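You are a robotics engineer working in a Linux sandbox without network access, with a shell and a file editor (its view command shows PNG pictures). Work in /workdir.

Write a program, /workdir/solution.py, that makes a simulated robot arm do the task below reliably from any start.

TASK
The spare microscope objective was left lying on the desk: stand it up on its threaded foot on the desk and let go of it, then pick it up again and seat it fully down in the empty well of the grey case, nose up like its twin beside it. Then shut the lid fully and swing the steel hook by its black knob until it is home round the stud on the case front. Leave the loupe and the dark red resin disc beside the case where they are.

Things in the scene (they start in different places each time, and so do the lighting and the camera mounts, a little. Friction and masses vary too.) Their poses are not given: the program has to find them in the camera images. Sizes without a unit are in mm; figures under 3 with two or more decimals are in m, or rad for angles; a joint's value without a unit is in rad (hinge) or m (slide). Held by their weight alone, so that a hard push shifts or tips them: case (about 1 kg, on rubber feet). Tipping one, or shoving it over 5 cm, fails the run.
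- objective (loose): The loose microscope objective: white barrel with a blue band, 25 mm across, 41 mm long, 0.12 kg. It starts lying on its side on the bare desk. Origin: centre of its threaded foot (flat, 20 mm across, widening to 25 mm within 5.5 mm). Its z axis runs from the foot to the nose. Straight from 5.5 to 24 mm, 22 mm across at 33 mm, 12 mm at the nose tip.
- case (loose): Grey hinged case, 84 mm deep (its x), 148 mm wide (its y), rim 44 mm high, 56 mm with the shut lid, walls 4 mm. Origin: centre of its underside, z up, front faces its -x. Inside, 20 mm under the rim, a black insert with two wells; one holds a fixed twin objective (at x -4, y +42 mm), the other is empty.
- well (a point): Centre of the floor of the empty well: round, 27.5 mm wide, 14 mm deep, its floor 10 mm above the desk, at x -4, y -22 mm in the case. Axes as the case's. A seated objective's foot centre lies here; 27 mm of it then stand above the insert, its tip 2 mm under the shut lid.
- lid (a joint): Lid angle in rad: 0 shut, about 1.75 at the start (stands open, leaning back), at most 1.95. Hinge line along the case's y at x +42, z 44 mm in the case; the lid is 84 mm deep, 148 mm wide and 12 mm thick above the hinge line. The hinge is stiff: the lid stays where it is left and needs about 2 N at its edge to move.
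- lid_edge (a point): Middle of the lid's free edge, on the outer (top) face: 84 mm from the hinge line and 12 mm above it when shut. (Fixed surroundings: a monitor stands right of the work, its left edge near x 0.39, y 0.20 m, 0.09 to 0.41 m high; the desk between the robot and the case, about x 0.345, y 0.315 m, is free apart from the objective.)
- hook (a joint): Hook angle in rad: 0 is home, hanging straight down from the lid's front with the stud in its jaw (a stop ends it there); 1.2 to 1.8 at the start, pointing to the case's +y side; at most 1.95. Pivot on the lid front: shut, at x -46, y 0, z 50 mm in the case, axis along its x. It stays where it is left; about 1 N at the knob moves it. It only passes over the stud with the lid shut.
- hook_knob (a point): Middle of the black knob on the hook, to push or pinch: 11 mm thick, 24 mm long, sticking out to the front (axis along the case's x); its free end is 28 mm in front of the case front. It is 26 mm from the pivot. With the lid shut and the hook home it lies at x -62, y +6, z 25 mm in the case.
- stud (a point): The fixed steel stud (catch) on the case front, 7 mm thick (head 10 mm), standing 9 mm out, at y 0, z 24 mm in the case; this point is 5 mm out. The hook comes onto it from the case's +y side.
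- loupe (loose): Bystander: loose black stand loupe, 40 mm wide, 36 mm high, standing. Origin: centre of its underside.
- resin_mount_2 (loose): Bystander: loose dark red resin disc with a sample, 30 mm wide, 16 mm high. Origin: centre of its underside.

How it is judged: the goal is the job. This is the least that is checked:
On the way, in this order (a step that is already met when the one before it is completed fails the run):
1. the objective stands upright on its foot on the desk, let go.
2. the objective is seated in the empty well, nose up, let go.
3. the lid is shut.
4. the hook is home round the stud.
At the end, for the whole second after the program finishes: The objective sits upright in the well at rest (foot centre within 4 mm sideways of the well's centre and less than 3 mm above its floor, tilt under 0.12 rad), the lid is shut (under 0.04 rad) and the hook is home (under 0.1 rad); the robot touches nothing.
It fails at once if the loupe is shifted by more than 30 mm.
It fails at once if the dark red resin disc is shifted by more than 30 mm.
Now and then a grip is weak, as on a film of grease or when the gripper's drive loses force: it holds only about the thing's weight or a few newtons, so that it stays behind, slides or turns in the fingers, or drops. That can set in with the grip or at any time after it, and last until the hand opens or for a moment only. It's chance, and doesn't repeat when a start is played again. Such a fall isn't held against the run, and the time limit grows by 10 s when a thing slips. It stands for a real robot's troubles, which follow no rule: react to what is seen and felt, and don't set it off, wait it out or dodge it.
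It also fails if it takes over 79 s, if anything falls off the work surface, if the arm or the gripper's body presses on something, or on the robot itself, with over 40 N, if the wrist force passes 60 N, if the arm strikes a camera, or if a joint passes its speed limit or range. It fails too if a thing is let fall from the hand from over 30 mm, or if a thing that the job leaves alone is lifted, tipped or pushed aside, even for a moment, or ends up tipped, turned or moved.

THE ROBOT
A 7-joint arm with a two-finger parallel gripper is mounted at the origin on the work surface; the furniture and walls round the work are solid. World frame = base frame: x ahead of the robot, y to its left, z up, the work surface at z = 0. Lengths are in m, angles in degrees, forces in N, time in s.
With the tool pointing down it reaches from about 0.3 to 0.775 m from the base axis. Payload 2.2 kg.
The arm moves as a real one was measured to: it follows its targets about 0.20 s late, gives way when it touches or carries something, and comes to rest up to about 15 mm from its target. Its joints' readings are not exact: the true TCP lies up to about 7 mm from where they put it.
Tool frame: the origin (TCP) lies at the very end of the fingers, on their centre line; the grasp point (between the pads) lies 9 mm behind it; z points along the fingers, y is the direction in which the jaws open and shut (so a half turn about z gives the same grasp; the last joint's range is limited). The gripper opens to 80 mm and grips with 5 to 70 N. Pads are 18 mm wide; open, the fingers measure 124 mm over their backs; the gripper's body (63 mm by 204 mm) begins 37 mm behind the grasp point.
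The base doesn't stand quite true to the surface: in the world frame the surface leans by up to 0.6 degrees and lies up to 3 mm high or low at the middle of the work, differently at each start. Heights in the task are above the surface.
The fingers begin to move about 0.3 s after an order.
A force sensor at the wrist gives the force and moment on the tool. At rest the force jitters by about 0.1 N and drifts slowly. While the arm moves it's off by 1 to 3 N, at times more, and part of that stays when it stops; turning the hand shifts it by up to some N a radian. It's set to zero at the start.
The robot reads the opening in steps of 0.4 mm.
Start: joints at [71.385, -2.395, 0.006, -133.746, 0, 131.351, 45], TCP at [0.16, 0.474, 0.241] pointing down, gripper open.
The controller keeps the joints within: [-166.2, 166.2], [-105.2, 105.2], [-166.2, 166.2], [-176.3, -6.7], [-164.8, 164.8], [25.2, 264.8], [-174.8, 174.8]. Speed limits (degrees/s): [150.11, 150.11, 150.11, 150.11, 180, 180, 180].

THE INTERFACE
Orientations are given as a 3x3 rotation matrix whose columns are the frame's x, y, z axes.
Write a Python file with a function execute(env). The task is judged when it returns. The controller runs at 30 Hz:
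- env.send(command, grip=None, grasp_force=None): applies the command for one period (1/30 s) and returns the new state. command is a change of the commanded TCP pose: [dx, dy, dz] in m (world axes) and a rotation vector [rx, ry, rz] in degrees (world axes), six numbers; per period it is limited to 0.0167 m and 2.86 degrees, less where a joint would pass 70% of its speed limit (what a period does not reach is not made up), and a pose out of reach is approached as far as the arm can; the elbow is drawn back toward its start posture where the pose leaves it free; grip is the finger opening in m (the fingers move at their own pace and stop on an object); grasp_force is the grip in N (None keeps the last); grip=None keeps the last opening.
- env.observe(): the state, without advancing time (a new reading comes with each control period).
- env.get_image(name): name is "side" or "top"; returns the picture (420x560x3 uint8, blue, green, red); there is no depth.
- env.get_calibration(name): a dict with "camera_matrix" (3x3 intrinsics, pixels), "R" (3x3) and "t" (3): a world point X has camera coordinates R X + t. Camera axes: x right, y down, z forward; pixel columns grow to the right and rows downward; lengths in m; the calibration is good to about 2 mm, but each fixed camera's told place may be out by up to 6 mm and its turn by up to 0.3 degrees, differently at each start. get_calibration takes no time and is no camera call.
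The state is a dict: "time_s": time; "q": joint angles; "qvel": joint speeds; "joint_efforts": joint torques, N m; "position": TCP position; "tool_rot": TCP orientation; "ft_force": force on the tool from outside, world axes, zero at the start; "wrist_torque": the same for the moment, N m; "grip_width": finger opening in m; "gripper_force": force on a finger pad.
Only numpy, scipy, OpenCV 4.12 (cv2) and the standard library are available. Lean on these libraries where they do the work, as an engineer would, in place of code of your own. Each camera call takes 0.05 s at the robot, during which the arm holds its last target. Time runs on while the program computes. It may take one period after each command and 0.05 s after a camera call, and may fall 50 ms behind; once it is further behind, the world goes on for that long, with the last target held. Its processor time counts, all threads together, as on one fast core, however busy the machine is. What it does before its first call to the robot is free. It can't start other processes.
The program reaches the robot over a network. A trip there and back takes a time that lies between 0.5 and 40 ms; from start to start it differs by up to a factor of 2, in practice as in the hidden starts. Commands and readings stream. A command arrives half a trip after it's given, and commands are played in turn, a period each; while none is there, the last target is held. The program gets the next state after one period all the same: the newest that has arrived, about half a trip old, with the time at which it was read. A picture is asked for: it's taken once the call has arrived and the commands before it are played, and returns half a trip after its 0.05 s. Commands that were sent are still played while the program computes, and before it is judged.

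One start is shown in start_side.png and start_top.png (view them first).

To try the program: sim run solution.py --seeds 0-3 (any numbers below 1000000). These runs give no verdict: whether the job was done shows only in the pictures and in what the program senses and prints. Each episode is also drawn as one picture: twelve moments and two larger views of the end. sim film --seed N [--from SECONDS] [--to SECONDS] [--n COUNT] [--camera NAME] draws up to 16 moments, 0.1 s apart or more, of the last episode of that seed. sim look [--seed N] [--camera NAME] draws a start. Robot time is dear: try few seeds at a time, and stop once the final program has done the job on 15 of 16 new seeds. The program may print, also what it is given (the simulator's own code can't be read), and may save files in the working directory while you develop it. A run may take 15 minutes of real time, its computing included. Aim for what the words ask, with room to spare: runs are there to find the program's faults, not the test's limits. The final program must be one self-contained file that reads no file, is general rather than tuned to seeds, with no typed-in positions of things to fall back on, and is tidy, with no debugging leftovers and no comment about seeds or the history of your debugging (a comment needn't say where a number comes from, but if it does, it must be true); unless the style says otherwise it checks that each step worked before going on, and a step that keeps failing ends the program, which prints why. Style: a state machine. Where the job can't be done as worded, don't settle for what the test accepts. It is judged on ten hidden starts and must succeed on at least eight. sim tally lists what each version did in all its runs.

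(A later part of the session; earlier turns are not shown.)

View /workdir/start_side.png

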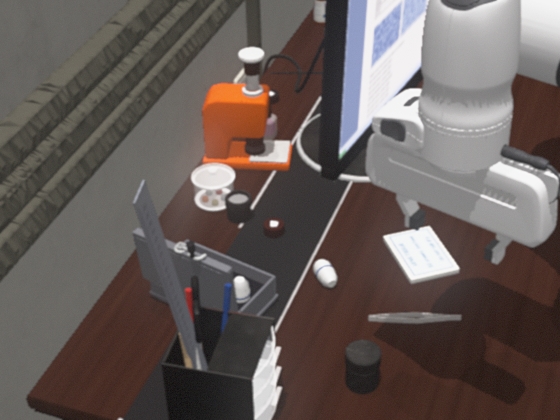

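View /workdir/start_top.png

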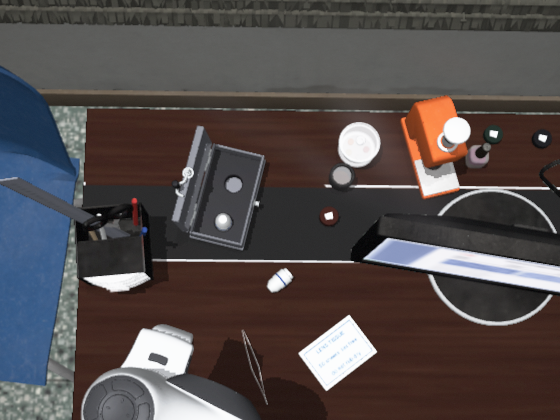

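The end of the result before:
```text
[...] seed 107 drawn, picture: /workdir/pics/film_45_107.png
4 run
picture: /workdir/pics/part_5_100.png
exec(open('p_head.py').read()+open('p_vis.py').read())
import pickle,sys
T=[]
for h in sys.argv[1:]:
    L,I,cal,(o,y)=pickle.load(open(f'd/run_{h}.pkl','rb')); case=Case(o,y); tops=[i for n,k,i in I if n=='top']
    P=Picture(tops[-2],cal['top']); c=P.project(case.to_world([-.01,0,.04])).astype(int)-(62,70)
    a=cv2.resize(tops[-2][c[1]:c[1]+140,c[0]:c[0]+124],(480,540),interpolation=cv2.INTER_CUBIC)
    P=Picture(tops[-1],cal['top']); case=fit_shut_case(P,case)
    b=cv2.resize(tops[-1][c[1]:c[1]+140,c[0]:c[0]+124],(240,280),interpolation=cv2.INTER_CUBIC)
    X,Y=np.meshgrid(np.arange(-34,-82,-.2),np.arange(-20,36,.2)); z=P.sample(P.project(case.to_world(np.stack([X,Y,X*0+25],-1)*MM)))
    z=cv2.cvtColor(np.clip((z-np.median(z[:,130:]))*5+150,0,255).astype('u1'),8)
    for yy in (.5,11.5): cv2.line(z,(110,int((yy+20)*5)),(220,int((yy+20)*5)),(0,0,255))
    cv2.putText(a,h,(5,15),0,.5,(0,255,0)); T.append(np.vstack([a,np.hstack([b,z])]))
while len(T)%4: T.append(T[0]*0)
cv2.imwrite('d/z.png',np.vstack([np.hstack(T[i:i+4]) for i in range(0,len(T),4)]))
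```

```bash
cd /workdir && cat > ver.py <<'E'
import cv2,glob,sys,subprocess,numpy as np
T=[]
for s in sys.argv[1:]:
    f=sorted(glob.glob(f'pics/film_*_{s}.png'))[-1]; e=cv2.imread(f)[675:,:600]
    p=subprocess.run(f'sim film --seed {s} --from 32.5 --to 36 --n 2 --camera top',shell=True,capture_output=True,text=True).stdout.split()[-1]
    m=cv2.imread(p); print(s,m.shape)
    g=lambda i:np.clip((i/255.)**.55*255,0,255).astype('u1')
    a=g(cv2.resize(e[115:295,170:350],(450,450),interpolation=cv2.INTER_CUBIC)); cv2.putText(a,s,(5,20),0,.7,(0,255,0),2)
    T.append(a)
while len(T)%4:T.append(T[0]*0)
cv2.imwrite('d/z.png',np.vstack([np.hstack(T[i:i+4]) for i in range(0,len(T),4)]))
E
python3 ver.py 100 101 102 103 104 105 106 107
```

View /workdir/d/z.png

View /workdir/pics/part_5_100.png

```text
100 (450, 1200, 3)
101 (450, 1200, 3)
102 (450, 1200, 3)
103 (450, 1200, 3)
104 (450, 1200, 3)
105 (450, 1200, 3)
106 (450, 1200, 3)
107 (450, 1200, 3)
```

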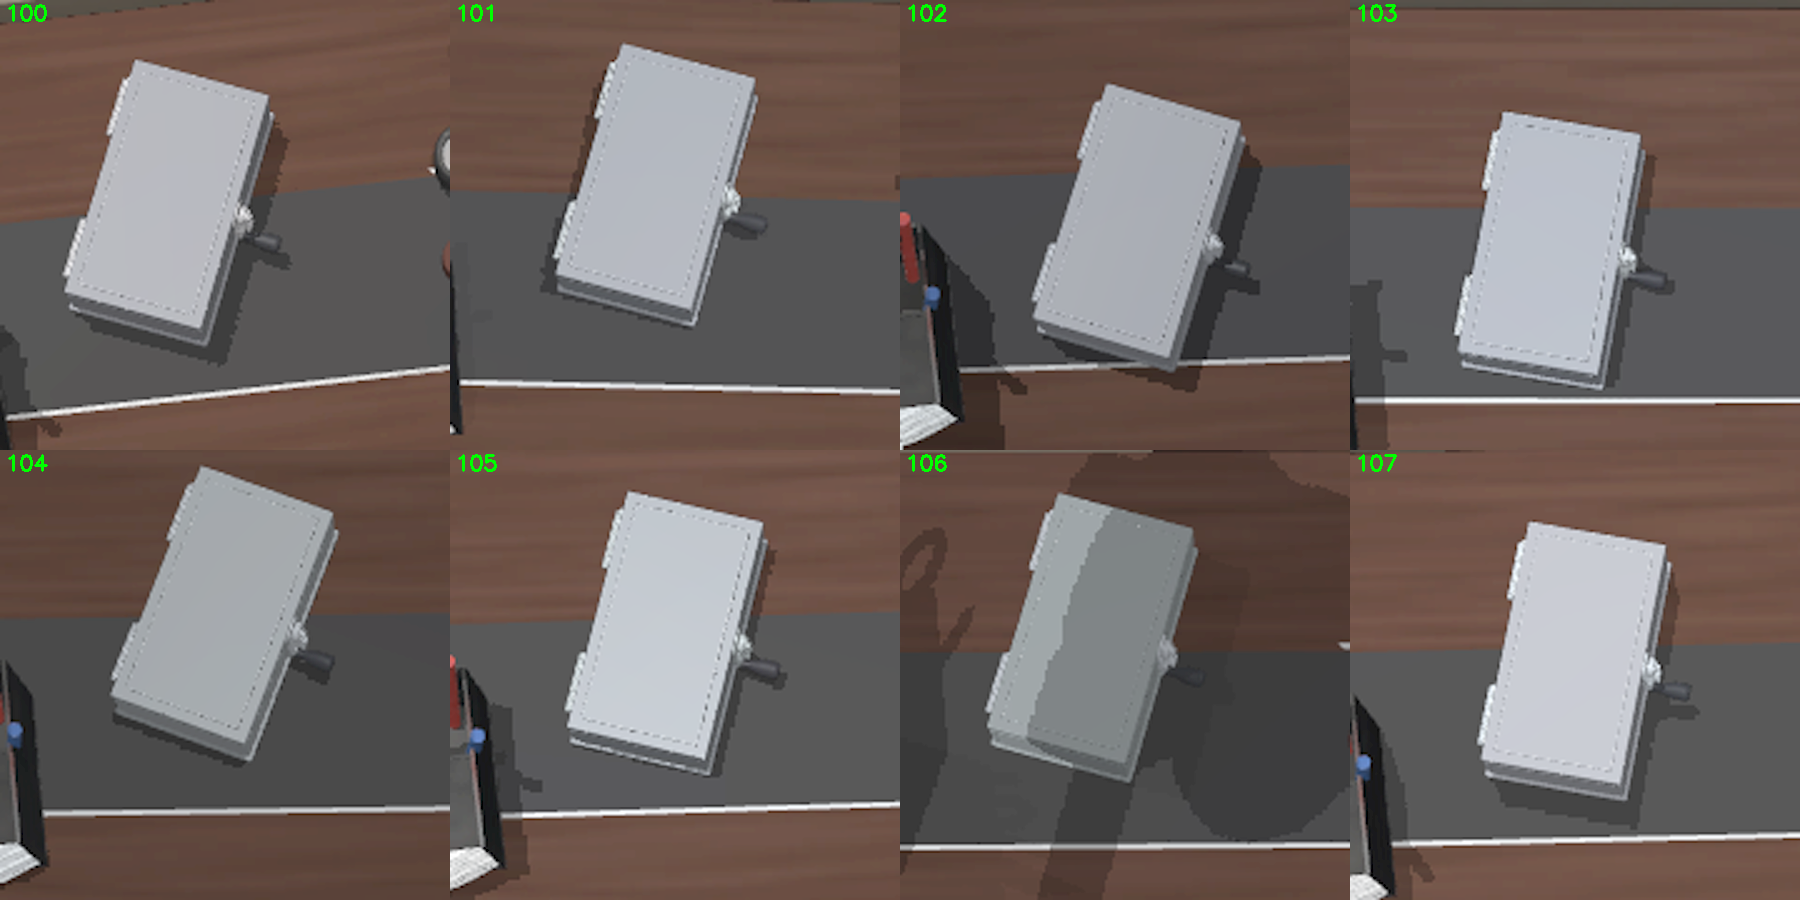

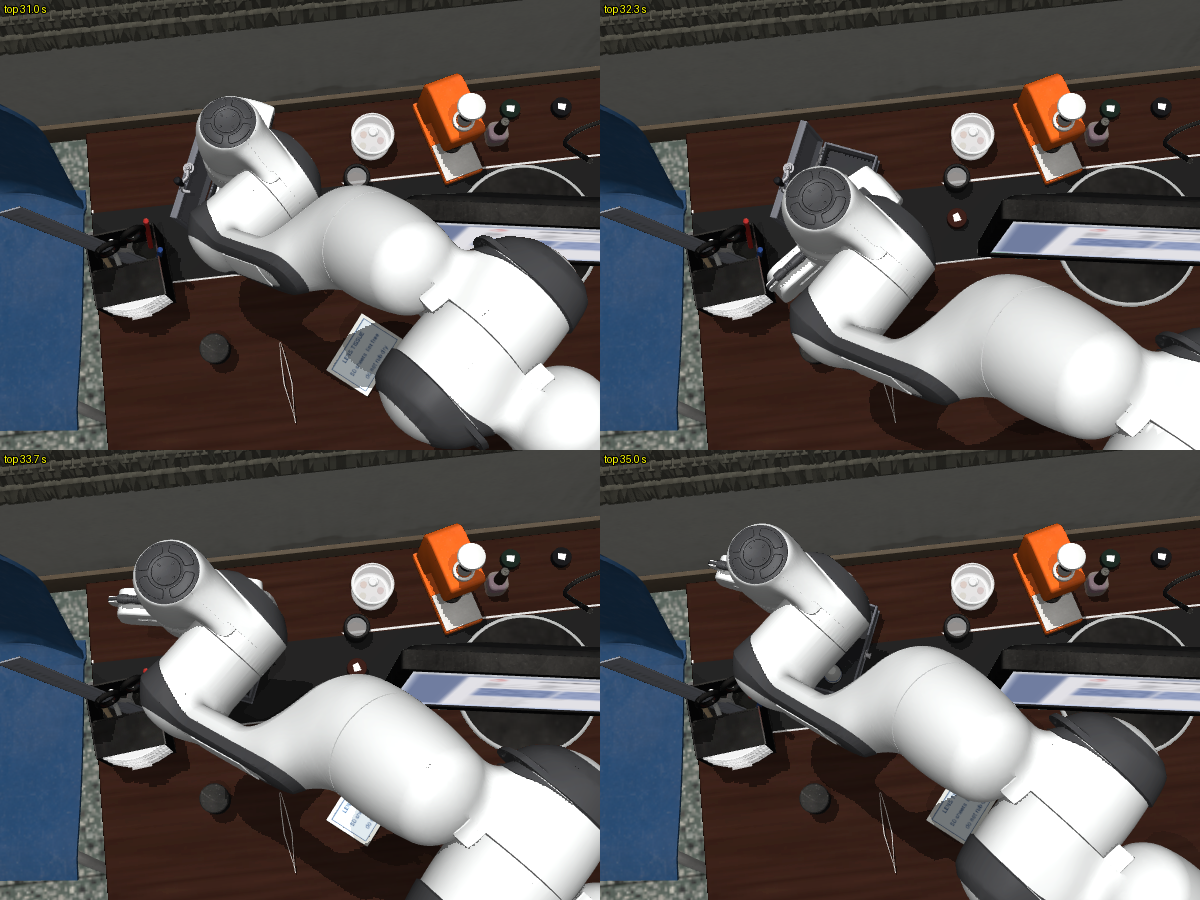

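```bash
cd /workdir && sim run solution.py --seeds 108-111
```

```text
seed 108: ran (51.26 s, 0.21 s of it while the program computed)
  peaks (forces smoothed over 0.04 s; joint_speed as a share of its limit): {'wrist_N': 10.04, 'joint_speed': 0.55}
  printed:
    The objective is seated, the lid is shut and the hook is home.
seed 109: ran (50.63 s, 0.28 s of it while the program computed)
  peaks (forces smoothed over 0.04 s; joint_speed as a share of its limit): {'wrist_N': 11.7, 'joint_speed': 0.56}
  printed:
    The objective is seated, the lid is shut and the hook is home.
seed 110: ran (49.94 s, 0.15 s of it while the program computed)
  peaks (forces smoothed over 0.04 s; joint_speed as a share of its limit): {'wrist_N': 10.86, 'joint_speed': 0.62}
  printed:
    The objective is seated, the lid is shut and the hook is home.
seed 111: ran (50.89 s, 0.21 s of it while the program computed)
  peaks (forces smoothed over 0.04 s; joint_speed as a share of its limit): {'wrist_N': 10.5, 'joint_speed': 0.54}
  printed:
    The objective is seated, the lid is shut and the hook is home.
seed 108 drawn, picture: /workdir/pics/film_49_108.png
seed 109 drawn, picture: /workdir/pics/film_49_109.png
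seed 110 drawn, picture: /workdir/pics/film_49_110.png
seed 111 drawn, picture: /workdir/pics/film_49_111.png
4 run
```

```bash
cd /workdir && sim run solution.py --seeds 112-115; python3 ver.py 108 109 110 111 112 113 114 115 >/dev/null; sim tally
```

View /workdir/d/z.png

```text
seed 112: ran (50.65 s, 0.22 s of it while the program computed)
  peaks (forces smoothed over 0.04 s; joint_speed as a share of its limit): {'wrist_N': 11.0, 'joint_speed': 0.53}
  printed:
    The objective is seated, the lid is shut and the hook is home.
seed 113: ran (56.71 s, 0.13 s of it while the program computed)
  peaks (forces smoothed over 0.04 s; joint_speed as a share of its limit): {'wrist_N': 15.65, 'joint_speed': 0.65}
  printed:
    The objective is seated, the lid is shut and the hook is home.
seed 114: ran (50.6 s, 0.25 s of it while the program computed)
  peaks (forces smoothed over 0.04 s; joint_speed as a share of its limit): {'wrist_N': 10.97, 'joint_speed': 0.54}
  printed:
    The objective is seated, the lid is shut and the hook is home.
seed 115: ran (51.63 s, 0.14 s of it while the program computed)
  peaks (forces smoothed over 0.04 s; joint_speed as a share of its limit): {'wrist_N': 12.0, 'joint_speed': 0.53}
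  printed:
    The objective is seated, the lid is shut and the hook is home.
seed 112 drawn, picture: /workdir/pics/film_53_112.png
seed 113 drawn, picture: /workdir/pics/film_53_113.png
seed 114 drawn, picture: /workdir/pics/film_53_114.png
seed 115 drawn, picture: /workdir/pics/film_53_115.png
4 run
versions 1-4: 15 runs
version 5, dev.py: 1 runs, on seeds 0; peak wrist force 12 N, highest fall 0 mm, largest shift of a thing to be left alone 0 mm
version 6, dev.py: 2 runs, on seeds 0-1; peak wrist force 18 N, highest fall 0 mm, largest shift of a thing to be left alone 0 mm
version 7, dev.py: 2 runs, on seeds 2-3; peak wrist force 22 N, highest fall 0 mm, largest shift of a thing to be left alone 0 mm
version 8, dev.py: 4 runs, on seeds 9-12; peak wrist force 11 N, highest fall 0 mm, largest shift of a thing to be left alone 0 mm
version 9, dev.py: 4 runs, on seeds 13-16; peak wrist force 11 N, highest fall 0 mm, largest shift of a thing to be left alone 0 mm
version 10, devA.py: 2 runs, on seeds 17-18; peak wrist force 11 N, highest fall 24 mm, largest shift of a thing to be left alone 0 mm
version 11, devB.py: 1 runs, on seeds 19; peak wrist force 11 N, highest fall 57 mm, largest shift of a thing to be left alone 0 mm
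version 12, devC.py: 2 runs, on seeds 20-21; peak wrist force 10 N, highest fall 29 mm, largest shift of a thing to be left alone 0 mm
version 13, devA.py: 2 runs, on seeds 17-18; peak wrist force 11 N, highest fall 6 mm, largest shift of a thing to be left alone 0 mm
version 14, devC.py: 1 runs, on seeds 20; peak wrist force 10 N, highest fall 25 mm, largest shift of a thing to be left alone 0 mm
version 15, devD.py: 1 runs, on seeds 22; peak wrist force 11 N, highest fall 30 mm, largest shift of a thing to be left alone 0 mm
version 16, solution.py as it stands: 16 runs, on seeds 100-115; peak wrist force 16 N, highest fall 0 mm, largest shift of a thing to be left alone 0 mm
```

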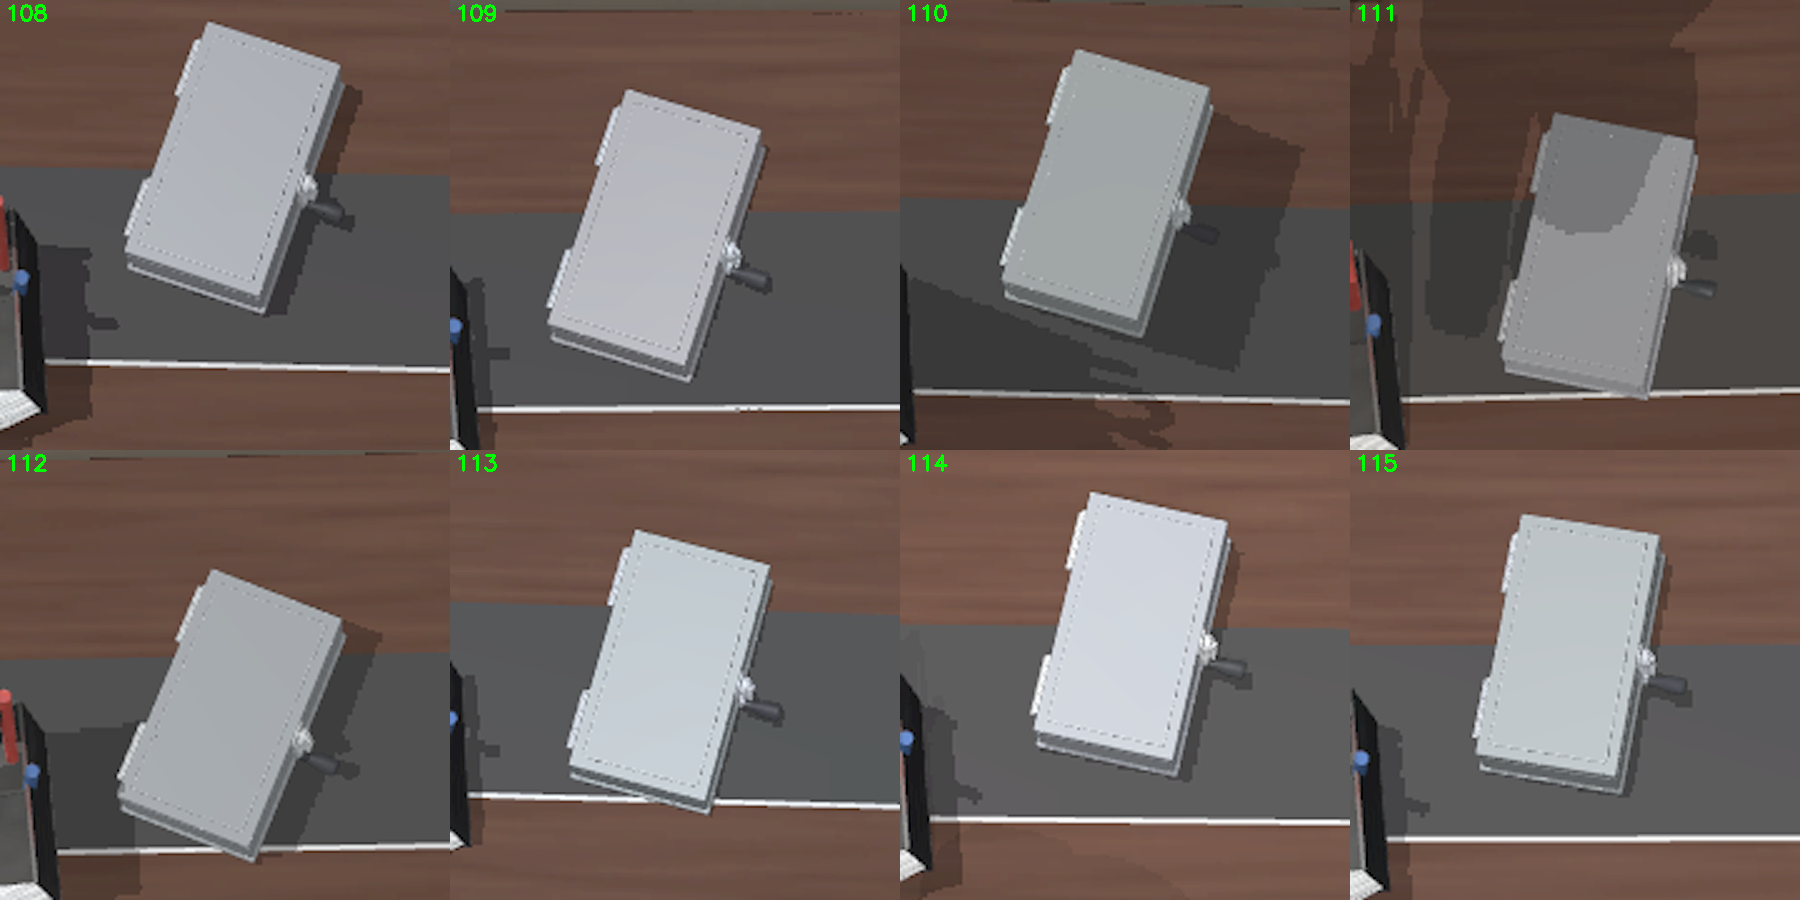

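```bash
cd /workdir && cat > ver2.py <<'E'
import cv2,subprocess,numpy as np
E=dict(zip(range(100,116),[51.57,51.43,51.12,52.82,50.97,51.33,51.41,52.98,51.26,50.63,49.94,50.89,50.65,56.71,50.6,51.63]))
T=[]
for s,t in E.items():
    p=subprocess.run(f'sim film --seed {s} --from {t-19.1:.2f} --to {t-18.5:.2f} --n 4 --camera top',shell=True,capture_output=True,text=True).stdout.split()[-1]
    m=cv2.imread(p); F=[m[y:y+450,x:x+600][100:300,170:370] for y in(0,450) for x in(0,600)]
    f=min(F,key=lambda f:(f.min(2)>170).sum())
    a=cv2.resize(np.clip((f/255.)**.7*255,0,255).astype('u1'),(400,400),interpolation=cv2.INTER_CUBIC); cv2.putText(a,str(s),(5,20),0,.7,(0,255,0),2); T.append(a)
cv2.imwrite('d/z.png',np.vstack([np.hstack(T[i:i+4]) for i in range(0,16,4)]))
E
python3 ver2.py; cp $(sim film --seed 113 --from 27 --to 38 --n 16 --camera side | awk '{print $NF}') d/f113.png
```

View /workdir/d/z.png

View /workdir/d/f113.png

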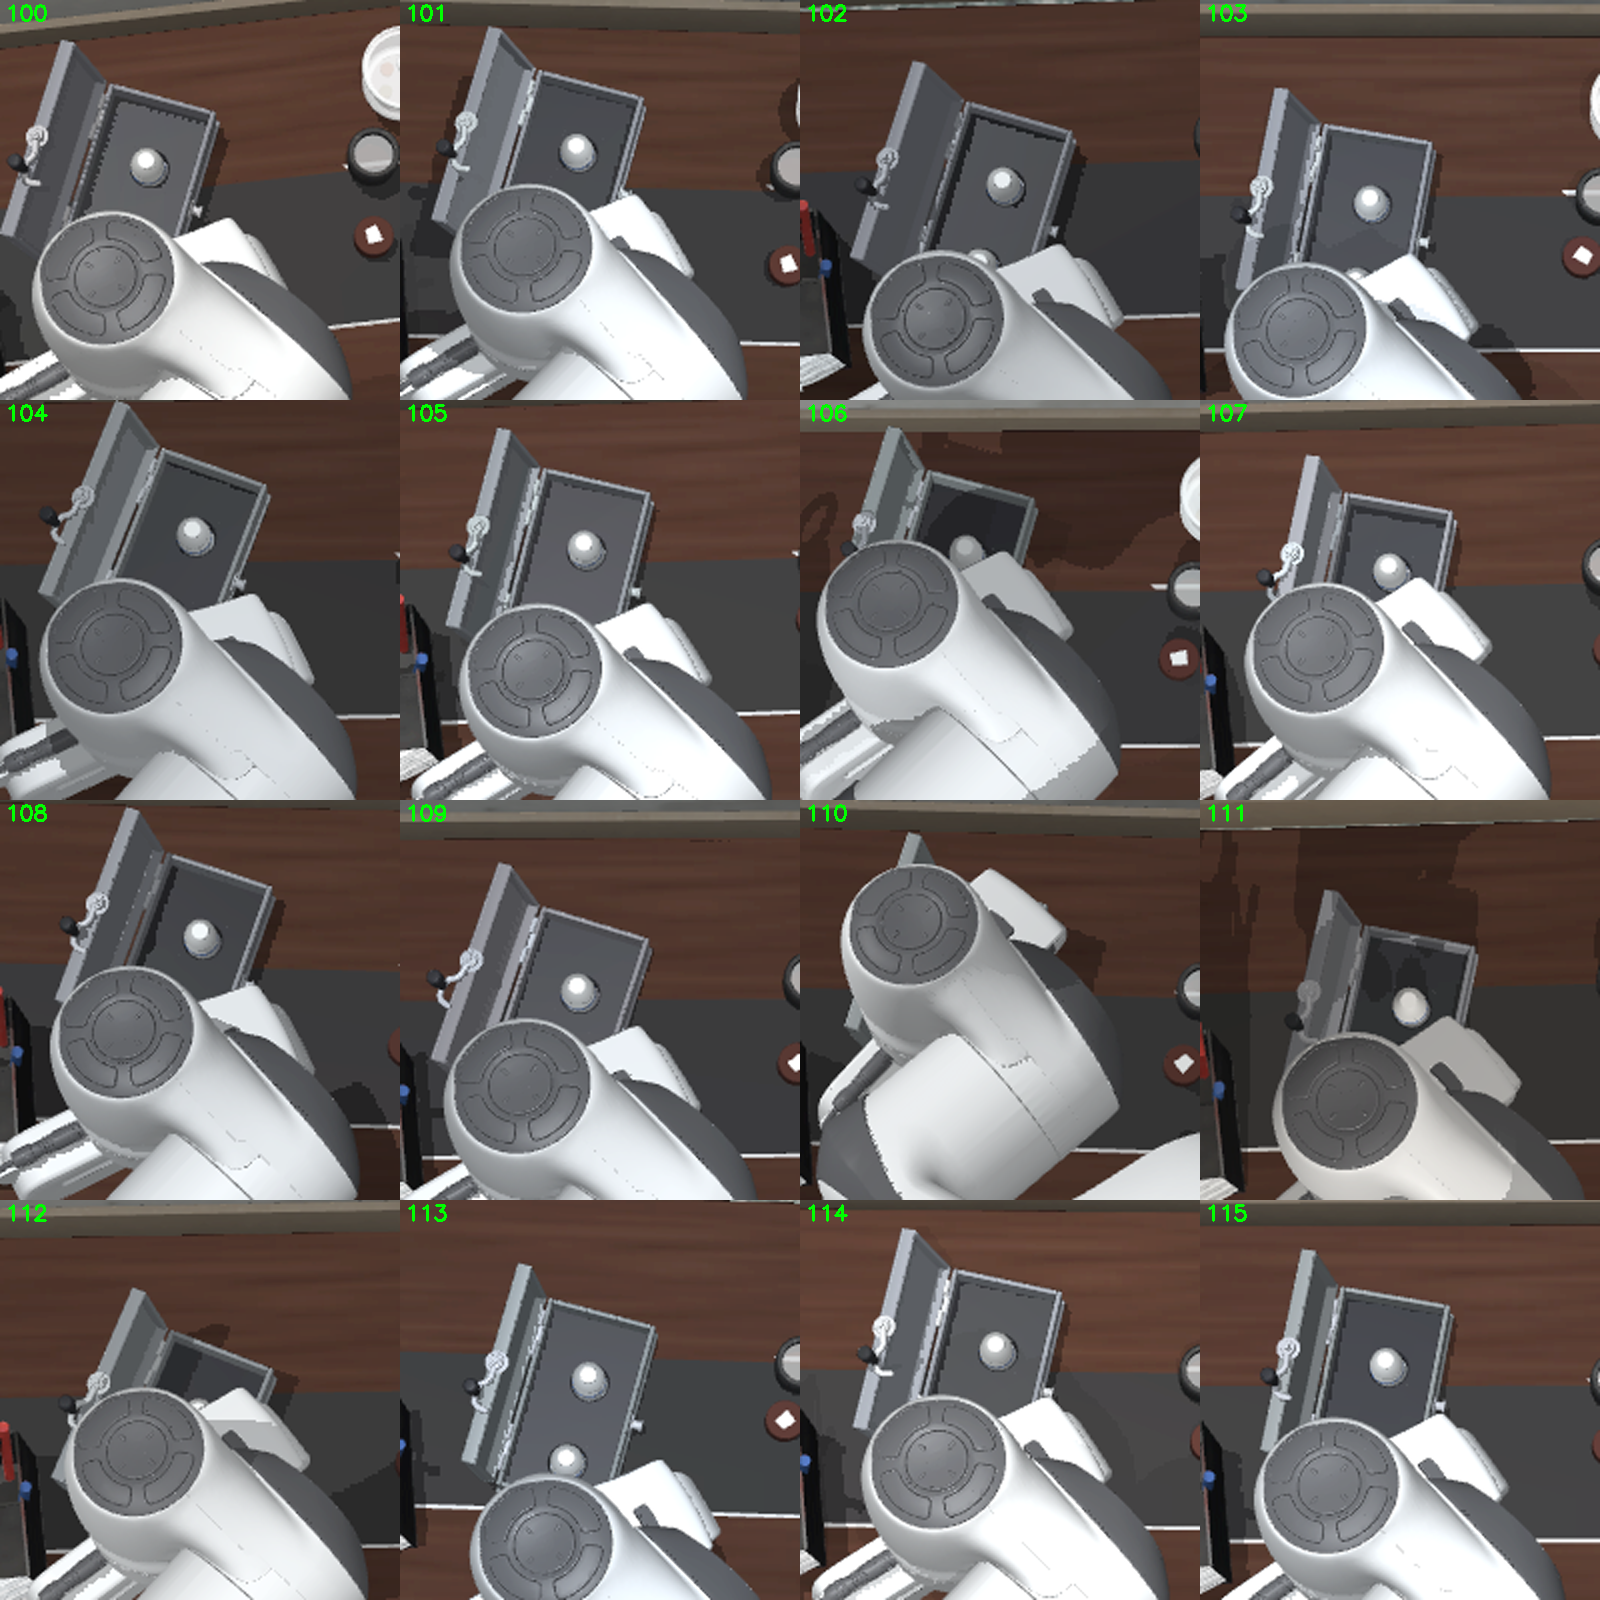

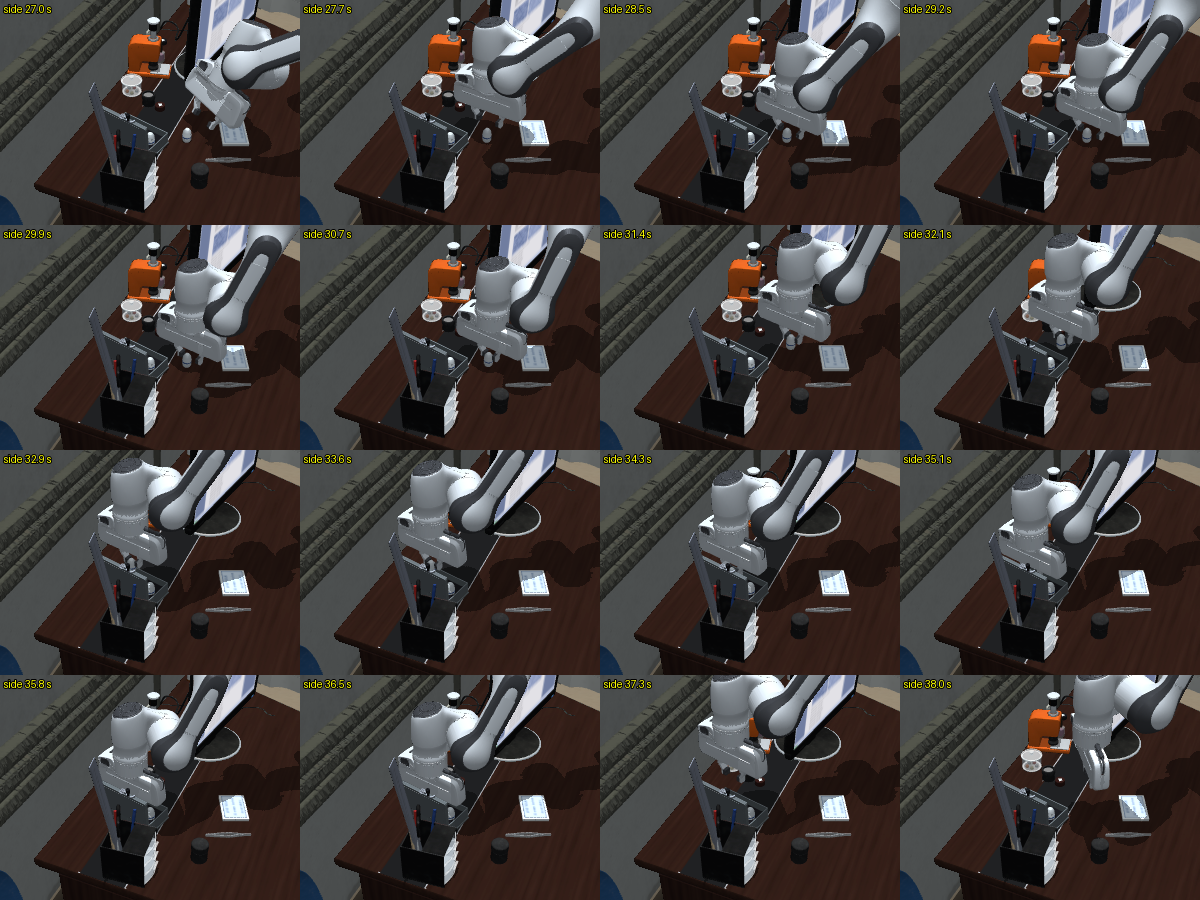

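```bash
cd /workdir && cp $(sim film --seed 113 --from 2 --to 26 --n 16 --camera side | awk '{print $NF}') d/f113.png; python3 - <<'E'
import cv2,subprocess,numpy as np
R=[]
for s,t in {110:49.94,112:50.65,106:51.41}.items():
    p=subprocess.run(f'sim film --seed {s} --from {t-18.6:.2f} --to {t-17.9:.2f} --n 4 --camera top',shell=True,capture_output=True,text=True).stdout.split()[-1]
    m=cv2.imread(p); R.append(np.hstack([cv2.resize(m[y:y+450,x:x+600][100:300,170:370],(300,300)) for y in(0,450) for x in(0,600)]))
cv2.imwrite('d/z.png',np.vstack(R))
E
```

View /workdir/d/z.png

View /workdir/d/f113.png

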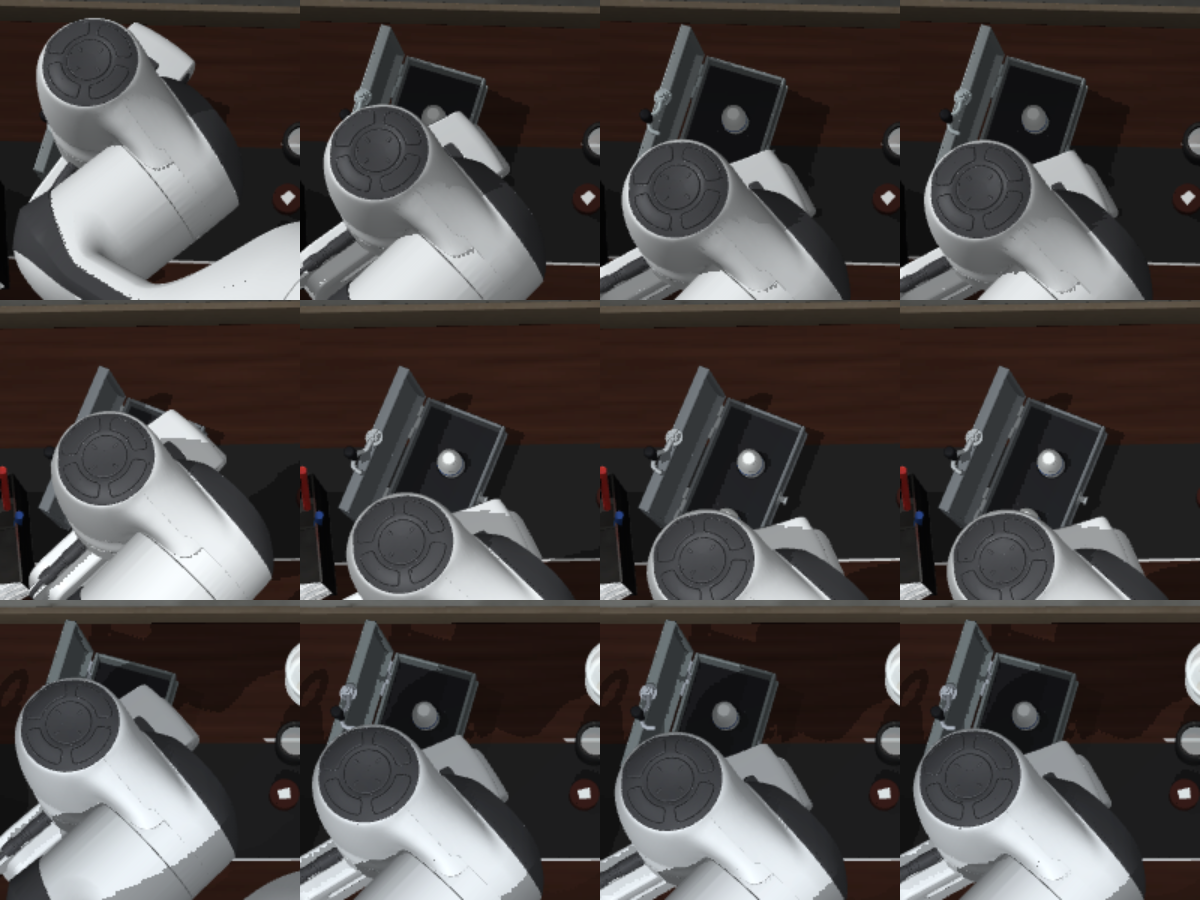

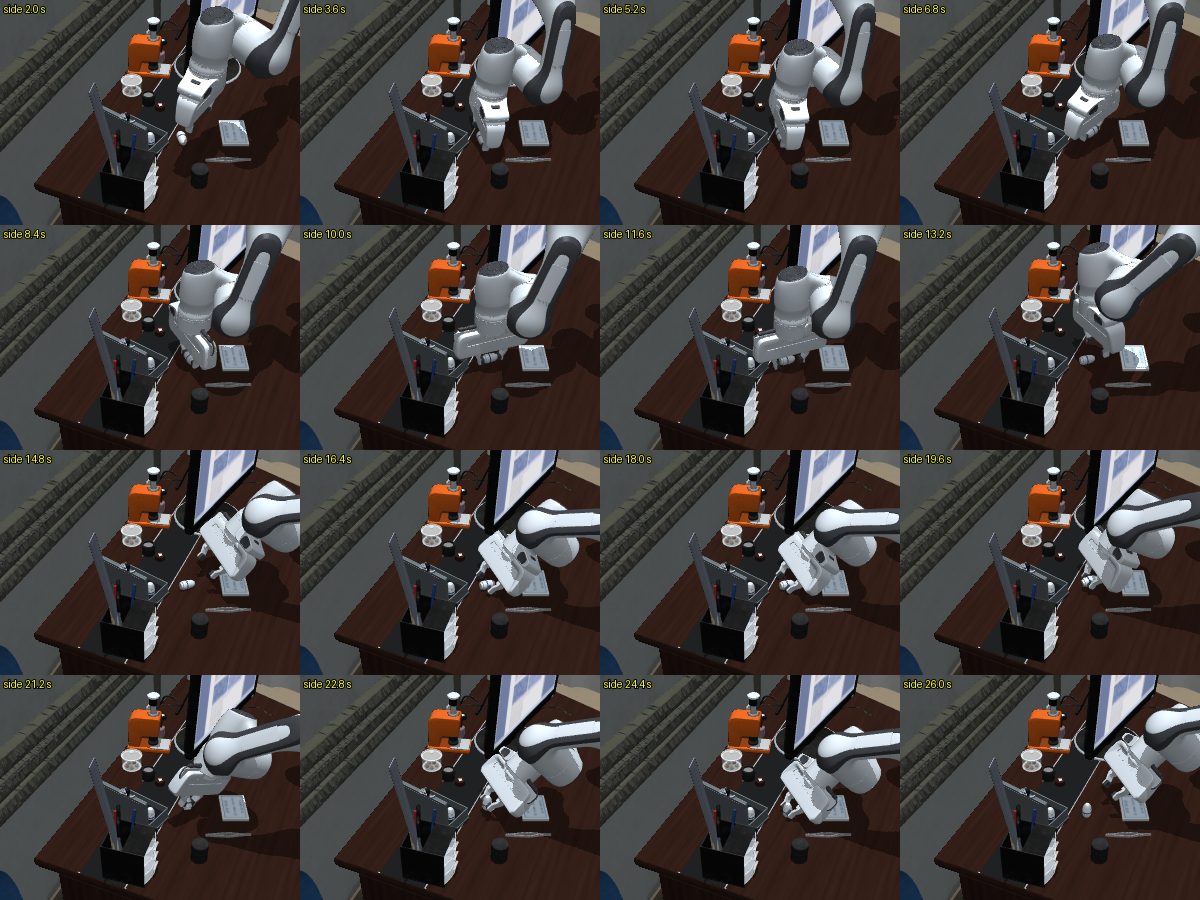

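```bash
cd /workdir && cp $(sim film --seed 113 --from 11 --to 28.5 --n 16 --camera top | awk '{print $NF}') d/f113.png; cp $(sim film --seed 114 --from 7 --to 24 --n 16 --camera top | awk '{print $NF}') d/f114.png; cat osim.py; cat off.py
```

View /workdir/d/f113.png

View /workdir/d/f114.png

```text
import numpy as np
from scipy.spatial.transform import Rotation as Ro
from kin import fk
def jp(J,O,i):
    Z=J[3:].T; A=np.cross(Z,O[i]-O).T.copy(); A[:,i:]=0; return A
P0=np.array([.45,.9,.45,.7,.6,.55,.25, -.75,.4, 20, 5,3,2, .3,.1, 3.0, 1.0, .4])
class Sim:
    def __init__(s,P=P0,q=(71.385,-2.395,0.006,-133.746,0,131.351,45),noise=0):
        s.P=P; s.q=np.radians(q); s.qc=s.q.copy(); s.v=np.zeros(7); s.hist=[s.qc]*8; s.t=0; s.f=np.zeros(7); s.noise=noise
        p,R,_,_=fk(s.q,.2192); s.c=p; s.R=Ro.from_matrix(R); s.w=.08
    def observe(s):
        q=s.q+s.noise*np.random.randn(7)*1e-4; p,R,_,_=fk(q,.2192)
        return dict(time_s=s.t,q=np.degrees(q),qvel=np.degrees(s.v),position=p,tool_rot=R,ft_force=np.zeros(3),grip_width=s.w,gripper_force=0)
    def send(s,d,grip=None,grasp_force=None):
        return s.goto(s.c+d[:3],Ro.from_rotvec(d[3:],degrees=True)*s.R)
    def goto(s,c,Rc):
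        P=s.P; s.c,s.R=c,Rc; q=s.qc
        for k in range(2):
            p,R,J,_=fk(q,.2192); Pi=np.linalg.pinv(J); n=(np.eye(7)-Pi@J)[:,2]
            q=q+Pi@np.r_[c-p,Ro.from_matrix(Rc.as_matrix()@R.T).as_rotvec()]-(k==0)*n*q[2]*P[17]*2/30
        s.qc=q; s.hist=s.hist[1:]+[q]
        _,_,J,O=fk(s.q,.107)
        K=J.T@np.diag([400]*3+[15]*3)@J+np.diag([40,30,50,P[9],35,25,10]); D=J.T@np.diag([37]*3+[2]*3)@J*P[16]+np.diag([4,6,5,5,3,2,1])*P[16]
        Je,Jw=jp(J,O,3),jp(J,O,5)
        M=P[10]*Je.T@Je+P[11]*Jw.T@Jw+P[12]*J[:3].T@J[:3]+np.diag([P[13]]*4+[P[14]]*3)
        b=np.array([0,P[7],0,P[8],0,0,0]); n=3; dt=1/30/n; A=np.linalg.inv(M+dt*D); F=P[:7]
        for k in range(n):
            x=7-P[15]+(k+1)/n-.5; i=int(min(x,6.999)); qc=s.hist[i]+(x-i)*(s.hist[i+1]-s.hist[i])
            v=A@(M@s.v+dt*(K@(qc-s.q)-b))+dt*A@s.f
            for it in range(4):
                for j in range(7):
                    f=min(max(s.f[j]-v[j]/(dt*A[j,j]),-F[j]),F[j]); v=v+dt*A[:,j]*(f-s.f[j]); s.f[j]=f
            s.v=v; s.q=s.q+dt*v
        s.t+=1/30
        return s.observe()
exec(open('dev.py').read())
import osim
P=np.load('d/P.npy')
def run(name,f):
    s=osim.Sim(P,noise=1); j=_G['j']=Job(s); a=j.arm; Q=[]; send=s.send
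    def sd(*x,**k): o=send(*x,**k); Q.append(np.r_[o['q'],np.linalg.norm(o['position']-a.in_transit[0][:3])*1e3,(o['position']-a.in_transit[0][:3])[2]*1e3]); return o
    s.send=sd; f(j,a); q=np.array(Q)
    print(name,'\n',q.min(0).round(),q.max(0).round(),[(int(q[i,1]),int(q[i,4])) for i in range(1,len(q)) if (q[i,5]-185)*(q[i-1,5]-185)<0])
S=WORK_SPOT; look=S+.055*heading_vector(TO_ROBOT)+.072*UP
def nominal(h,k):
  def f(j,a):
    o=h-np.pi if h>2 else h+np.pi
    a.move(pose(S+.07*UP,130*DEG),pose(S+.01*UP,130*DEG)); a.move(pose(S+.02*UP,h)); a.wait(1.5); a.move(pose(look,h,SLANT)); a.wait(.3)
    a.move(pose(S+.075*UP,h,SLANT),pose(S+.015*UP,h,SLANT)); a.wait(2)
    a.move(pose(S+.029*UP,h,k*SLANT),pose(S+.029*UP,o,k*SLANT),pose(S+.029*UP,o,SLANT)); a.wait(1.5); a.move(pose(look,o,SLANT)); a.wait(.3)
    a.move(pose(S+.07*UP,70*DEG),pose(S+.056*UP,70*DEG)); j.go_home()
  return f

def abort(h,fr):
  def f(j,a):
    o=h-np.pi if h>2 else h+np.pi; k=30/45
    j.straighten_over_spot(h); a.move(pose(S+.075*UP,h,SLANT),pose(S+.015*UP,h,SLANT)); a.wait(2)
    a.move(pose(S+.029*UP,h,k*SLANT),pose(S+.029*UP,h+(o-h)*fr,k*SLANT)); a.wait(.4); j.straighten_over_spot(a.reference[5]); j.go_home(); a.wait(.3);a.move(pose(S+.07*UP,130*DEG))
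  return f
for k in (25,30,35,45): run('222 %d'%k,nominal(222*DEG,k/45))
run('42',nominal(42*DEG,30/45))
for h in (222,42):
  for fr in (.5,1): run('abort %d %s'%(h,fr),abort(h*DEG,fr))
```

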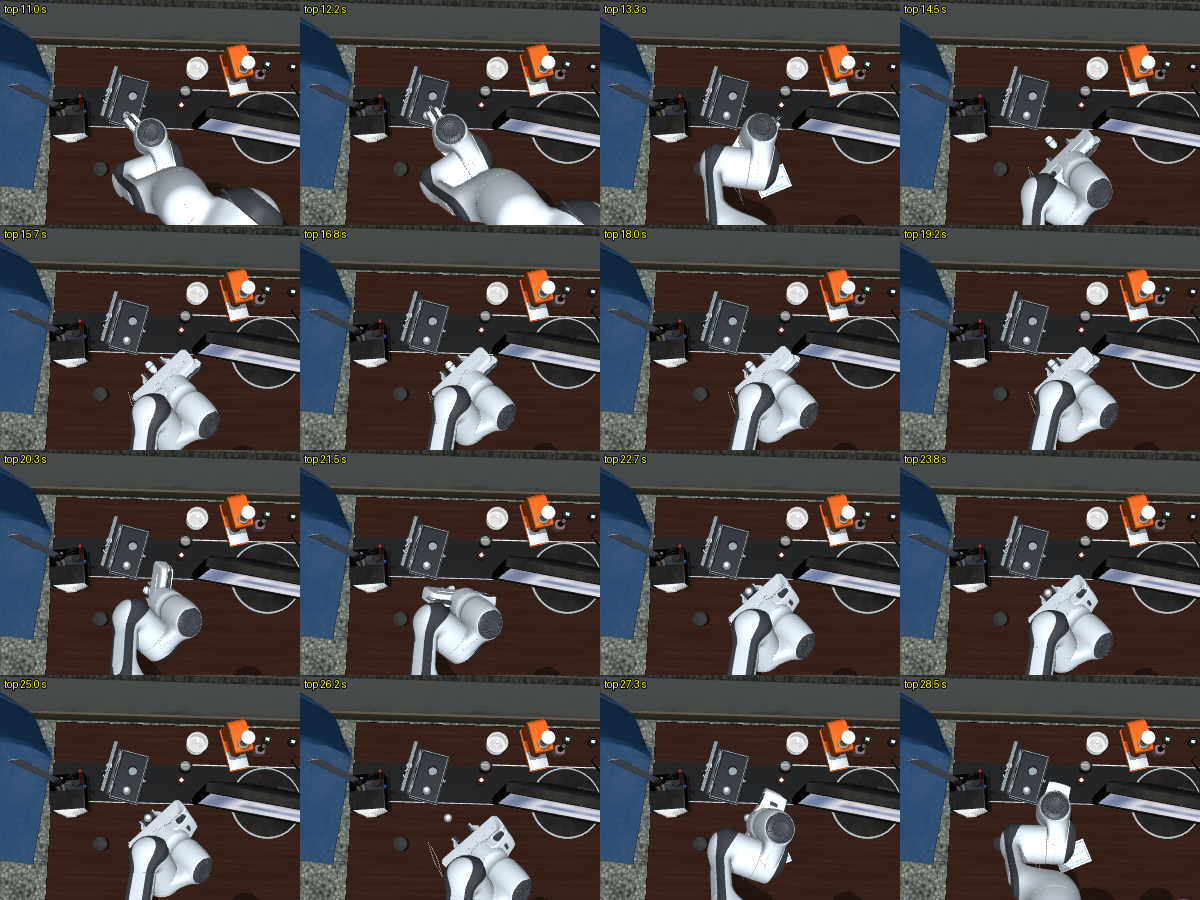

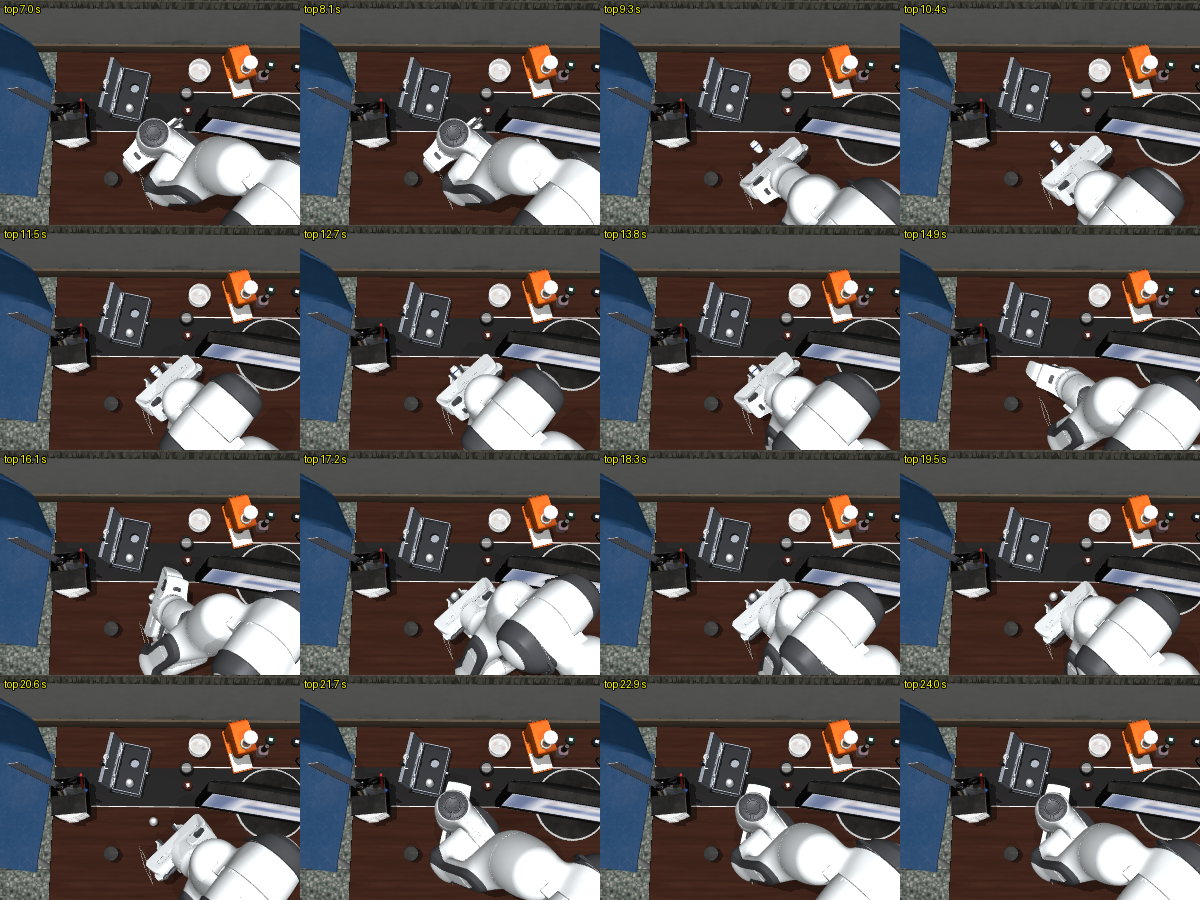

